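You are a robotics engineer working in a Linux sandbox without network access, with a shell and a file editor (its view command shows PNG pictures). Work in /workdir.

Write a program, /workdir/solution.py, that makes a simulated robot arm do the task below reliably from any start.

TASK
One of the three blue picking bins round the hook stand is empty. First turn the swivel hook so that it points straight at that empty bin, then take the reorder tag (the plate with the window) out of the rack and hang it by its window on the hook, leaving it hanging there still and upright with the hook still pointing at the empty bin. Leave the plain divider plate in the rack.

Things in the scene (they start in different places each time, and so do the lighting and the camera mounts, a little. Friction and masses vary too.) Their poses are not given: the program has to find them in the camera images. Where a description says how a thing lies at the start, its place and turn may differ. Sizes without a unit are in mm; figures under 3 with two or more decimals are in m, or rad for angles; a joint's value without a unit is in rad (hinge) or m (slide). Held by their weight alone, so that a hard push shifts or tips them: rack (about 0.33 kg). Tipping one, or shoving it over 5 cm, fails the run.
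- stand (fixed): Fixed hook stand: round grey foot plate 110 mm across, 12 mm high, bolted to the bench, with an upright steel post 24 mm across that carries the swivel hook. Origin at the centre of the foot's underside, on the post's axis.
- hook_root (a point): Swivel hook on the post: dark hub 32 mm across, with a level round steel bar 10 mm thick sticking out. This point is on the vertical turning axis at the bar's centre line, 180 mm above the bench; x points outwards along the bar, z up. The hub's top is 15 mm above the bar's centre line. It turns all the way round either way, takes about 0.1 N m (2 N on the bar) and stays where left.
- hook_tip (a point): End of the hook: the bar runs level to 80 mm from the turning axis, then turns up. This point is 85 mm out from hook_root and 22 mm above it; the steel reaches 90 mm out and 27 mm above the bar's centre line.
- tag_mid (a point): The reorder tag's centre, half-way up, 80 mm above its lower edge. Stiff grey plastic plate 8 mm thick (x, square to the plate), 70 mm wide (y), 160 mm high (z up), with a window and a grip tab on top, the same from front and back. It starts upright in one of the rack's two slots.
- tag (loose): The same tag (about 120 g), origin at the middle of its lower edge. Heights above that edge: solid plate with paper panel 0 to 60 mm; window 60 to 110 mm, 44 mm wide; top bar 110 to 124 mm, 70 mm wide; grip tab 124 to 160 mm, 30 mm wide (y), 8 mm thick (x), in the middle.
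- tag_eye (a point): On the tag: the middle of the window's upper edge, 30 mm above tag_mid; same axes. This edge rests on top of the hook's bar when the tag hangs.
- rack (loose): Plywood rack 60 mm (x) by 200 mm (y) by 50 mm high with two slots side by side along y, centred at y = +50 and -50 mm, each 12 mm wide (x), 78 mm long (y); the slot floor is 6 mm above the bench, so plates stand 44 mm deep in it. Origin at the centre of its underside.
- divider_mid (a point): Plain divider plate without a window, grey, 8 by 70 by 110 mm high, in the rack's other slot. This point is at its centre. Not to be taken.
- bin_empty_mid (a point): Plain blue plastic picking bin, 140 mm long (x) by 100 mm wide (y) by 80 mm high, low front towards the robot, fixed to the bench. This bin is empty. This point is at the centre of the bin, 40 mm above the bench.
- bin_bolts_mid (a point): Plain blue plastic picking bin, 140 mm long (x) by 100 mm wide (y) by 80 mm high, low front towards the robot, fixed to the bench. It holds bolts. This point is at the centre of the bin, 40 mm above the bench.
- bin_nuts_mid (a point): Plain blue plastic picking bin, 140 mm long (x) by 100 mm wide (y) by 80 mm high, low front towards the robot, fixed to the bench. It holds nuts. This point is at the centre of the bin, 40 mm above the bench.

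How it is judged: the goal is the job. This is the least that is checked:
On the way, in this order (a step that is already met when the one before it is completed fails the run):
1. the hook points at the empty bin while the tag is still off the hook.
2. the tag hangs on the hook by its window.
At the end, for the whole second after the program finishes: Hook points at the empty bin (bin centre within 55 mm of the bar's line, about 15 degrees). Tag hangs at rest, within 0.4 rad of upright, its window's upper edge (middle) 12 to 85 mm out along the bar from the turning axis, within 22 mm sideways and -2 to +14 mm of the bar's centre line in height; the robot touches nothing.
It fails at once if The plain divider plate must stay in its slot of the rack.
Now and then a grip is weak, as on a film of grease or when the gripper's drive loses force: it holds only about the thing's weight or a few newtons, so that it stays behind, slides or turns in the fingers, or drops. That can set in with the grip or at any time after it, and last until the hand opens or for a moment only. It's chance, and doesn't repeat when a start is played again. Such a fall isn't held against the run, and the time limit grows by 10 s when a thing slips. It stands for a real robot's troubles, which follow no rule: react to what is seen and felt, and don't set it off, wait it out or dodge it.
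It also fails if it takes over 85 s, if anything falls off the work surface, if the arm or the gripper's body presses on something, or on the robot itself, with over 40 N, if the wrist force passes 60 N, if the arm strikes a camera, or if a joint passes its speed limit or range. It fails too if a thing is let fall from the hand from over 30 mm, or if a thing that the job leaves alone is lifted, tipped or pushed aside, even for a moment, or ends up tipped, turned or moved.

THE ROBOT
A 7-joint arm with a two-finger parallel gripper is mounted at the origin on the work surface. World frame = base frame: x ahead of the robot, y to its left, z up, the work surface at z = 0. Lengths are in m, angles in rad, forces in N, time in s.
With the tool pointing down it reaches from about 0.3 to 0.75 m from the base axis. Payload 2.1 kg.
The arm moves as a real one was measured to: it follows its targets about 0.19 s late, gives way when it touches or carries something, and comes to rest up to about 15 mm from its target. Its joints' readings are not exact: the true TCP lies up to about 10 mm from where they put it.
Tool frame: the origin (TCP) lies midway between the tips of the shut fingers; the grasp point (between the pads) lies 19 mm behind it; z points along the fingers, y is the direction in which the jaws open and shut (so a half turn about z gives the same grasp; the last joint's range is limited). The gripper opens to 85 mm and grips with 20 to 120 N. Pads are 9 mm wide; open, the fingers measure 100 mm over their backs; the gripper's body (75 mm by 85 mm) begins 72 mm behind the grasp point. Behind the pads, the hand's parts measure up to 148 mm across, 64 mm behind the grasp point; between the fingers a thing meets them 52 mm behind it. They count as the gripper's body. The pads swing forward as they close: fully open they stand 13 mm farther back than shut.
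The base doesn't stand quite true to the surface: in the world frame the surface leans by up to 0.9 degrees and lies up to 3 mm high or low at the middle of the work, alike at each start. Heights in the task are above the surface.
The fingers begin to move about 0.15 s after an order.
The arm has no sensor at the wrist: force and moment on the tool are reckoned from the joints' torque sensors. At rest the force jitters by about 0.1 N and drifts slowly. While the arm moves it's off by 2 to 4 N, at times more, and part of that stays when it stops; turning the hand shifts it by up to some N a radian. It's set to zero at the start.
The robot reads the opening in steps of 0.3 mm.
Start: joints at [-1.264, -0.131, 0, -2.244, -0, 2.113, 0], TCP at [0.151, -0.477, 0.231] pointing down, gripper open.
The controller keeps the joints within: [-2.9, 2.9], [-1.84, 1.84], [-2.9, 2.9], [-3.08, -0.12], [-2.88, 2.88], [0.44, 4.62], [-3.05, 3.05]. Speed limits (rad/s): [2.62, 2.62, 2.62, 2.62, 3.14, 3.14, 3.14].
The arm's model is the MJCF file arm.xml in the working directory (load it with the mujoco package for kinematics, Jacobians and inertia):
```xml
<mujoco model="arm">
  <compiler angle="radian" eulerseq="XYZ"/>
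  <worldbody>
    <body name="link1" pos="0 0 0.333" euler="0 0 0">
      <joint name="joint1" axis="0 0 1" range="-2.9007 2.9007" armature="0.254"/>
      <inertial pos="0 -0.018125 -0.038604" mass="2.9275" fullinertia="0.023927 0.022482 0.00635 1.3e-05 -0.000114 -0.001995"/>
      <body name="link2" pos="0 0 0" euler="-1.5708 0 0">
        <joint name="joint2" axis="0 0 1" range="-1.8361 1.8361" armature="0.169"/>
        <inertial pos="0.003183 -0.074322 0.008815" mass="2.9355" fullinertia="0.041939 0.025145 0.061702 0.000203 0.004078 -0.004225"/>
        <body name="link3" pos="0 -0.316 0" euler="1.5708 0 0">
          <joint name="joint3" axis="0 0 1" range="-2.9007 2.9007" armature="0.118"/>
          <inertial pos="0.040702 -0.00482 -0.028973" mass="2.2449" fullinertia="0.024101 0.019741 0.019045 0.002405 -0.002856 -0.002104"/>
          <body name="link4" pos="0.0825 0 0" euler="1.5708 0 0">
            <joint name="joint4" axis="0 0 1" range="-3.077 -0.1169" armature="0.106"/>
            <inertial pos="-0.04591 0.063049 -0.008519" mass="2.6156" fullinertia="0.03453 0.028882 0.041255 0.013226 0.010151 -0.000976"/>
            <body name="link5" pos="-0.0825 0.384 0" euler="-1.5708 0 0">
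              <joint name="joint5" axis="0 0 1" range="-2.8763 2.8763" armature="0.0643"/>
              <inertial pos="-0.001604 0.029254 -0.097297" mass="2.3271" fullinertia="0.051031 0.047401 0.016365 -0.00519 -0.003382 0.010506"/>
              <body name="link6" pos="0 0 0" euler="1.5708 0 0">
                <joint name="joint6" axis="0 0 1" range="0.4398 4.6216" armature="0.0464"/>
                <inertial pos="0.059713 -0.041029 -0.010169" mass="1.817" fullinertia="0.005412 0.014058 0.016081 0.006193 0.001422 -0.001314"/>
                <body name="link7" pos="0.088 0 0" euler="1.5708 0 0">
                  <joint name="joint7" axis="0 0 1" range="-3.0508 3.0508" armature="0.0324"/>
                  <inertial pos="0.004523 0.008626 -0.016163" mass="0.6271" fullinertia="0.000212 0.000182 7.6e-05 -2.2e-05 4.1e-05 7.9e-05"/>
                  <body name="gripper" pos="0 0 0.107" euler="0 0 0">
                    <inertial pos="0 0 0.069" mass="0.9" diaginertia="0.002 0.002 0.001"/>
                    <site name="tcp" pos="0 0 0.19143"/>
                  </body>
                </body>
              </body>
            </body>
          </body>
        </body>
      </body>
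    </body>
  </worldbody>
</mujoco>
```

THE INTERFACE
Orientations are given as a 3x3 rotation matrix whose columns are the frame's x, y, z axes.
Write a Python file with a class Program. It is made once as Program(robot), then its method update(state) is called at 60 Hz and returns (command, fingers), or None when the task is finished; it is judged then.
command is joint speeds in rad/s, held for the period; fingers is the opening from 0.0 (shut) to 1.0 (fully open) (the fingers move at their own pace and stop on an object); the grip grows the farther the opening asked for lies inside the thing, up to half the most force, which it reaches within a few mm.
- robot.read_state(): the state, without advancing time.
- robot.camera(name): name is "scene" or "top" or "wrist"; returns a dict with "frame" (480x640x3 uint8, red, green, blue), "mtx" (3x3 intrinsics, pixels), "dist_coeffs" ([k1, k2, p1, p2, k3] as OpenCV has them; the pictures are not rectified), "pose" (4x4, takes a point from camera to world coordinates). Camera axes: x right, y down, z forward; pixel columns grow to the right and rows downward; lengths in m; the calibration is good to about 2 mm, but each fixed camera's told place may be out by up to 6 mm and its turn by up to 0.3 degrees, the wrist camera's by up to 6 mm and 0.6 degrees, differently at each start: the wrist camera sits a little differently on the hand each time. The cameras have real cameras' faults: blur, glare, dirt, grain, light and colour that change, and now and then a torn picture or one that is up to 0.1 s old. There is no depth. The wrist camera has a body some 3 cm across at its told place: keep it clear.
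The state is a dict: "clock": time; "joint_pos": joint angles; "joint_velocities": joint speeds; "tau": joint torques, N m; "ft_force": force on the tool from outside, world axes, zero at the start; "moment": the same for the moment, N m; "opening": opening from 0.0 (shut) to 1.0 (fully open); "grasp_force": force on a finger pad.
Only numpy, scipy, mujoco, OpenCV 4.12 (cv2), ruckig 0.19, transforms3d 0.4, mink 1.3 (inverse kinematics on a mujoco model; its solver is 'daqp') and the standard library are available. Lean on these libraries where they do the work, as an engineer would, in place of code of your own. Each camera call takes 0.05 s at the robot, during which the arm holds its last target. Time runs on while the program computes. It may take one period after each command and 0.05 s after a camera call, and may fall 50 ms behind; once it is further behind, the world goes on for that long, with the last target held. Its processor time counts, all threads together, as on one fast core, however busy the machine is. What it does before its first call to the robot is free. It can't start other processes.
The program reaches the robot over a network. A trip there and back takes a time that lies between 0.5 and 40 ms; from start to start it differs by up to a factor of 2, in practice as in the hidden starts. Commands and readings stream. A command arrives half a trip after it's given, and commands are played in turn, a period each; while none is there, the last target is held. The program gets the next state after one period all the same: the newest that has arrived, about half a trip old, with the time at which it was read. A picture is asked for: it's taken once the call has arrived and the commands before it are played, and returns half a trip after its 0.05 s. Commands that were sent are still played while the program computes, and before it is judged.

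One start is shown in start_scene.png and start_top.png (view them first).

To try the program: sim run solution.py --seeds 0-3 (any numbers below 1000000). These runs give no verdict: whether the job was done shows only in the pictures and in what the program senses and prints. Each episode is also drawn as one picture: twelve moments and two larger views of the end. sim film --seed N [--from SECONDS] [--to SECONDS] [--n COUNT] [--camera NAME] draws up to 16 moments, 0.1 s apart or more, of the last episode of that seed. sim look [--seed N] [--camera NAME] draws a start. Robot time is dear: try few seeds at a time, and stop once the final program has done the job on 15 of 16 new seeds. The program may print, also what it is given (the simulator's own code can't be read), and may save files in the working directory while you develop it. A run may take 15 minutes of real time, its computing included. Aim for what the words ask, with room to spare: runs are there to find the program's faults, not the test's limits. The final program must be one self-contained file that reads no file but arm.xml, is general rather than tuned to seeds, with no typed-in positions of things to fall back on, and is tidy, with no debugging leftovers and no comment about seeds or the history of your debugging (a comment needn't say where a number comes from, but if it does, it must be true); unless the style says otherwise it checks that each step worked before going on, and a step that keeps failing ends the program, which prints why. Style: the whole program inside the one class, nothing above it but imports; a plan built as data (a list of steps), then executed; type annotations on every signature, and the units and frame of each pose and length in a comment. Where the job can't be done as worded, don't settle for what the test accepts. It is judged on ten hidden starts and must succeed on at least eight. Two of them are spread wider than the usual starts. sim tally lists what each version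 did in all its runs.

View /workdir/start_scene.png

View /workdir/start_top.png

```bash
cd /workdir; ls -la; sim --help; sim run --help; sim look --help; sim film --help; nproc; python3 -c "import sys; print(sys.version)"; pip list 2>/dev/null
```

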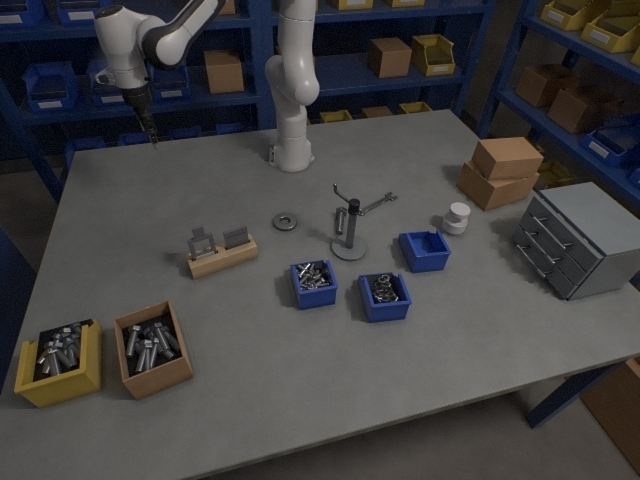

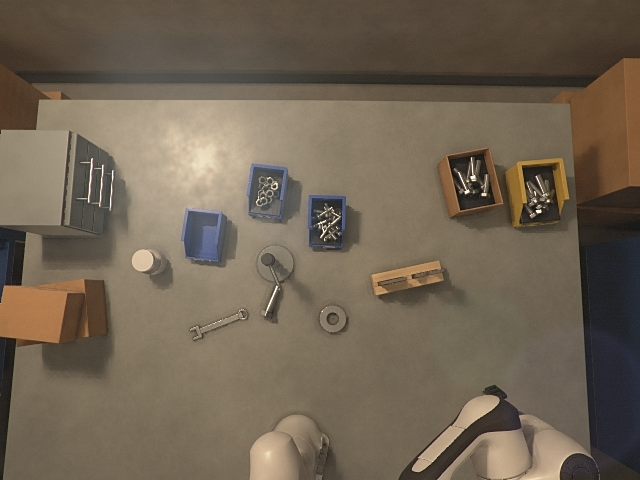

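```text
total 780
drwxr-xr-x  3 agent agent   4096 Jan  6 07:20 .
drwxr-xr-x 23 root  root    4096 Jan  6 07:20 ..
-rw-r--r--  1 agent agent   2520 Jan  1  1970 arm.xml
drwxr-xr-x  2 agent agent   4096 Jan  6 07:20 pics
-rw-r--r--  1 agent agent 405872 Jan  1  1970 start_scene.png
-rw-r--r--  1 agent agent 372058 Jan  1  1970 start_top.png
usage: sim [-h] {run,look,film,tally} ...

positional arguments:
  {run,look,film,tally}

options:
  -h, --help            show this help message and exit
usage: sim run [-h] [--seeds SEEDS] [--film] program

positional arguments:
  program

options:
  -h, --help     show this help message and exit
  --seeds SEEDS
  --film
usage: sim look [-h] [--seed SEED] [--camera CAMERA]

options:
  -h, --help       show this help message and exit
  --seed SEED
  --camera CAMERA
usage: sim film [-h] [--seed SEED] [--from START] [--to STOP] [--n N]
                [--camera CAMERA]

options:
  -h, --help       show this help message and exit
  --seed SEED
  --from START
  --to STOP
  --n N
  --camera CAMERA
4
3.13.15 (main, Aug  5 2026, 12:25:43) [GCC 15.3.0]
```

```bash
cd /workdir; for s in 1 2 3 4; do sim look --seed $s; done; sim look --seed 1 --camera wrist; ls -la pics; sim tally
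```

```text
picture: /workdir/pics/look_1.png
picture: /workdir/pics/look_2.png
picture: /workdir/pics/look_3.png
picture: /workdir/pics/look_4.png
picture: /workdir/pics/look_5.png
total 1940
drwxr-xr-x 2 agent agent   4096 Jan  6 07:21 .
drwxr-xr-x 3 agent agent   4096 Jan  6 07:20 ..
-rw-r--r-- 1 agent agent 410626 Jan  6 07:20 look_1.png
-rw-r--r-- 1 agent agent 414963 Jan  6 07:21 look_2.png
-rw-r--r-- 1 agent agent 416604 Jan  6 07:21 look_3.png
-rw-r--r-- 1 agent agent 415194 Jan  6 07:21 look_4.png
-rw-r--r-- 1 agent agent 309614 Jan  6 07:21 look_5.png
no runs yet
```

```bash
cd /workdir; for s in 1 2 3 4; do sim look --seed $s --camera top; done; python3 -c "
import cv2,numpy as np
a=[cv2.imread(f'pics/look_{i}.png') for i in range(1,10)]
cv2.imwrite('m1.png',np.vstack([np.hstack(a[0:2]),np.hstack(a[2:4])]))
cv2.imwrite('m2.png',np.vstack([np.hstack(a[5:7]),np.hstack(a[7:9])]))
"
```

View /workdir/m1.png

View /workdir/m2.png

View /workdir/pics/look_5.png

```text
picture: /workdir/pics/look_6.png
picture: /workdir/pics/look_7.png
picture: /workdir/pics/look_8.png
picture: /workdir/pics/look_9.png
```

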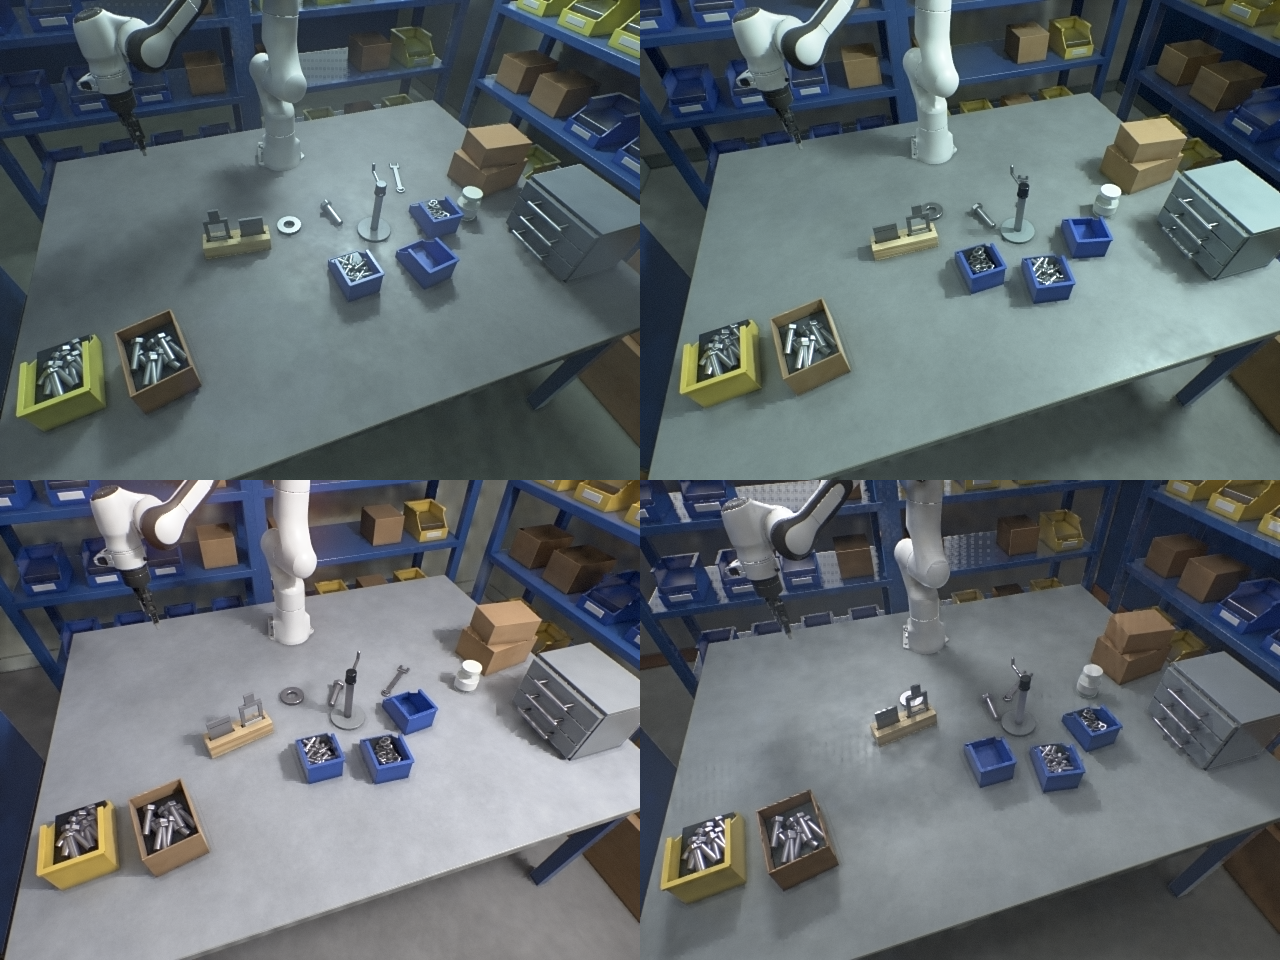

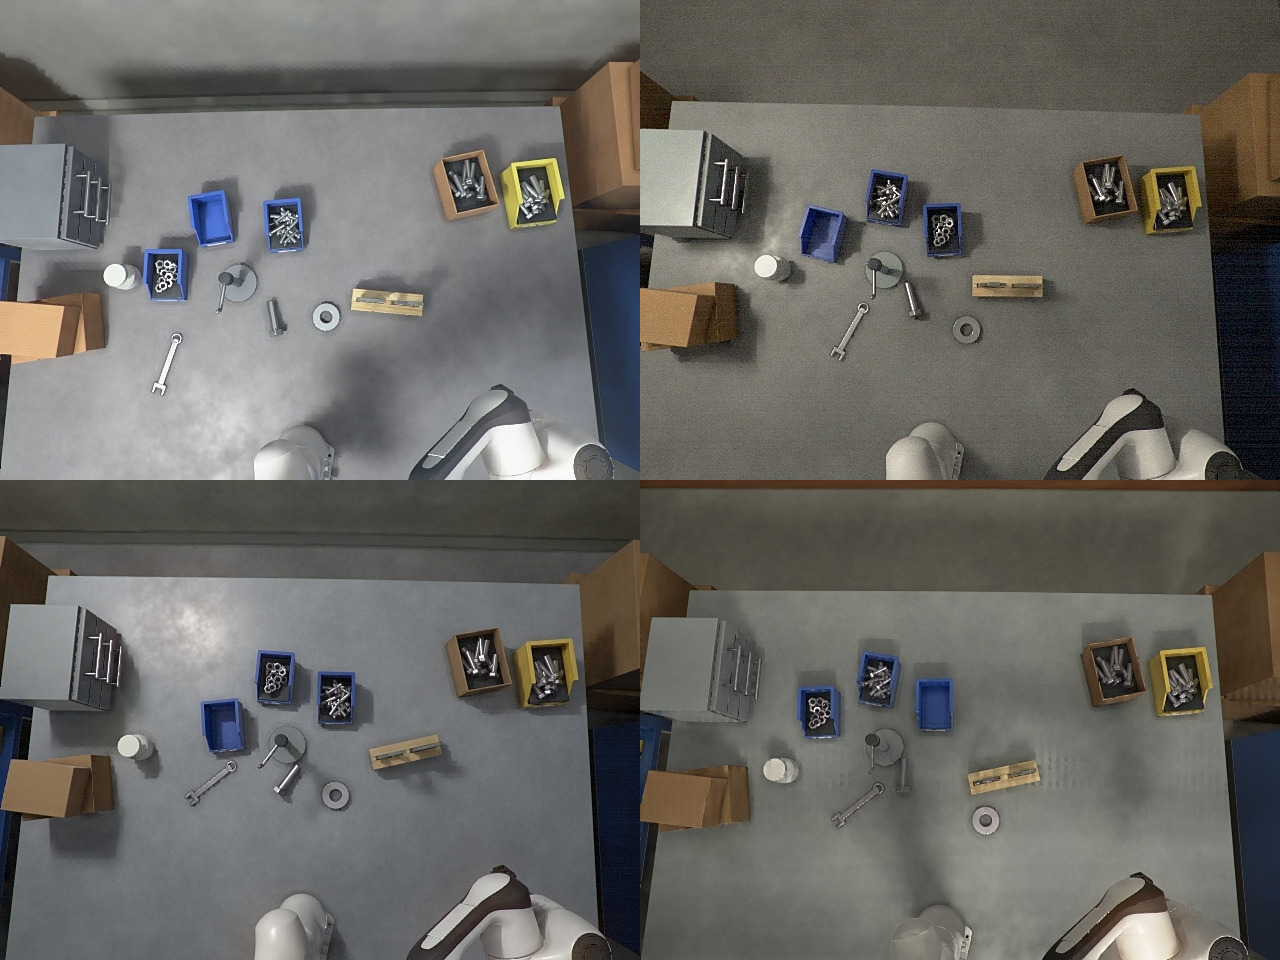

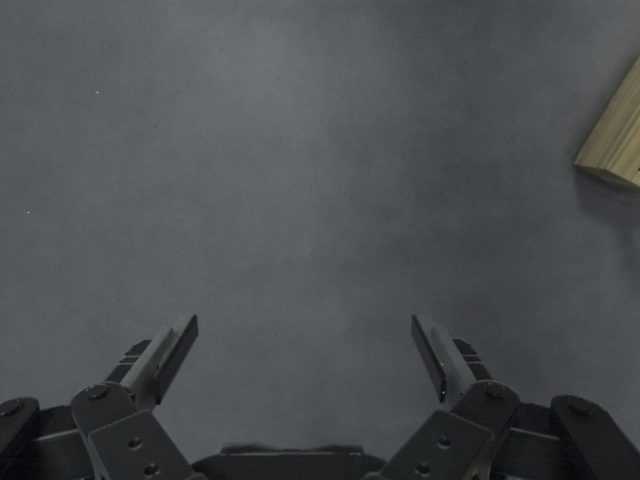

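```bash
cd /workdir; mkdir -p data dev; cat > dev/grab.py <<'E'
import numpy as np, pickle, time, os
class Program:
    def __init__(s, robot):
        s.r=robot
    def update(s, st):
        d={'state':st}
        for n in ('top','scene','wrist'):
            d[n]=[s.r.camera(n) for _ in range(3)]
        k=len([f for f in os.listdir('data') if f.startswith('g')])
        pickle.dump(d,open(f'data/g{k}_{os.getpid()}.pkl','wb'))
        np.set_printoptions(precision=4,suppress=True)
        print(st)
        for n in ('top','scene','wrist'):
            c=d[n][0]; print(n,c['mtx'],c['dist_coeffs'],c['pose'],sep='\n')
        return None
E
time sim run dev/grab.py --seeds 0-1; ls data pics
```

```text
seed 0: ran (1.78 s)
  peaks (forces smoothed over 0.04 s; joint_speed as a share of its limit): {'wrist_N': 0.04, 'joint_speed': 0.0}
  printed:
    {'clock': 0.0, 'joint_pos': array([-1.264 , -0.1305,  0.    , -2.2441,  0.    ,  2.1126,  0.    ]), 'joint_velocities': array([-0.0023, -0.0005, -0.0018,  0.0003,  0.0011,  0.0034, -0.    ]), 'tau': array([  0.0735, -26.2808,  -0.0386,  23.3217,   0.6916,   2.428 ,
             0.0975]), 'ft_force': array([0., 0., 0.]), 'moment': array([-0.0028, -0.0018, -0.0043]), 'grasp_force': 0.0, 'opening': 0.9983957845433256}
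    top
    [[432.1133   0.     324.1533]
     [  0.     431.5667 239.7867]
     [  0.       0.       1.    ]]
    [-0.0562  0.0644  0.0006  0.0008 -0.0208]
    [[-0.0073 -0.9893  0.1455  0.4153]
     [-0.9999  0.0083  0.006  -0.0923]
     [-0.0071 -0.1454 -0.9893  1.2639]
     [ 0.      0.      0.      1.    ]]
    scene
    [[381.55   0.   312.84]
     [  0.   381.17 238.35]
     [  0.     0.     1.  ]]
    [0. 0. 0. 0. 0.]
    [[ 0.2855  0.7056 -0.6485  1.2559]
     [ 0.9583 -0.2022  0.202  -0.2841]
     [ 0.0114 -0.6791 -0.7339  0.9079]
     [ 0.      0.      0.      1.    ]]
    wrist
    [[432.1733   0.     319.5   ]
     [  0.     434.3067 239.5   ]
     [  0.       0.       1.    ]]
    [-0.048  0.06   0.     0.     0.   ]
    [[ 0.9532  0.2912  0.0819  0.1303]
     [ 0.3025 -0.9184 -0.2552 -0.4032]
     [ 0.0009  0.268  -0.9634  0.4025]
     [ 0.      0.      0.      1.    ]]
seed 1: ran (1.77 s)
  peaks (forces smoothed over 0.04 s; joint_speed as a share of its limit): {'wrist_N': 0.04, 'joint_speed': 0.0}
  printed:
    {'clock': 0.0, 'joint_pos': array([-1.264 , -0.1305,  0.    , -2.2442,  0.    ,  2.1126, -0.    ]), 'joint_velocities': array([-0.002 ,  0.0003,  0.0024,  0.0022,  0.0013,  0.0017,  0.0006]), 'tau': array([  0.0751, -26.2686,  -0.0327,  23.3361,   0.7024,   2.4326,
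             0.0973]), 'ft_force': array([0., 0., 0.]), 'moment': array([ 0.0042, -0.0096,  0.0028]), 'grasp_force': 0.0, 'opening': 0.9983957845433256}
    top
    [[432.1133   0.     324.1533]
     [  0.     431.5667 239.7867]
     [  0.       0.       1.    ]]
    [-0.0562  0.0644  0.0006  0.0008 -0.0208]
    [[-0.02   -0.9878  0.1542  0.3979]
     [-0.9997  0.0217  0.0096 -0.0819]
     [-0.0128 -0.1539 -0.988   1.2851]
     [ 0.      0.      0.      1.    ]]
    scene
    [[381.55   0.   312.84]
     [  0.   381.17 238.35]
     [  0.     0.     1.  ]]
    [0. 0. 0. 0. 0.]
    [[ 0.3205  0.6799 -0.6595  1.2585]
     [ 0.9471 -0.2197  0.2338 -0.3051]
     [ 0.0141 -0.6996 -0.7144  0.8693]
     [ 0.      0.      0.      1.    ]]
    wrist
    [[432.1733   0.     319.5   ]
     [  0.     434.3067 239.5   ]
     [  0.       0.       1.    ]]
    [-0.048  0.06   0.     0.     0.   ]
    [[ 0.9532  0.2912  0.0819  0.1303]
     [ 0.3025 -0.9184 -0.2552 -0.4032]
     [ 0.0009  0.268  -0.9634  0.4025]
     [ 0.      0.      0.      1.    ]]
2 run
data:
g0_1451.pkl
g1_1450.pkl

pics:
look_1.png
look_2.png
look_3.png
look_4.png
look_5.png
look_6.png
look_7.png
look_8.png
look_9.png

real	0m7.685s
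user	0m0.018s
sys	0m0.014s
```

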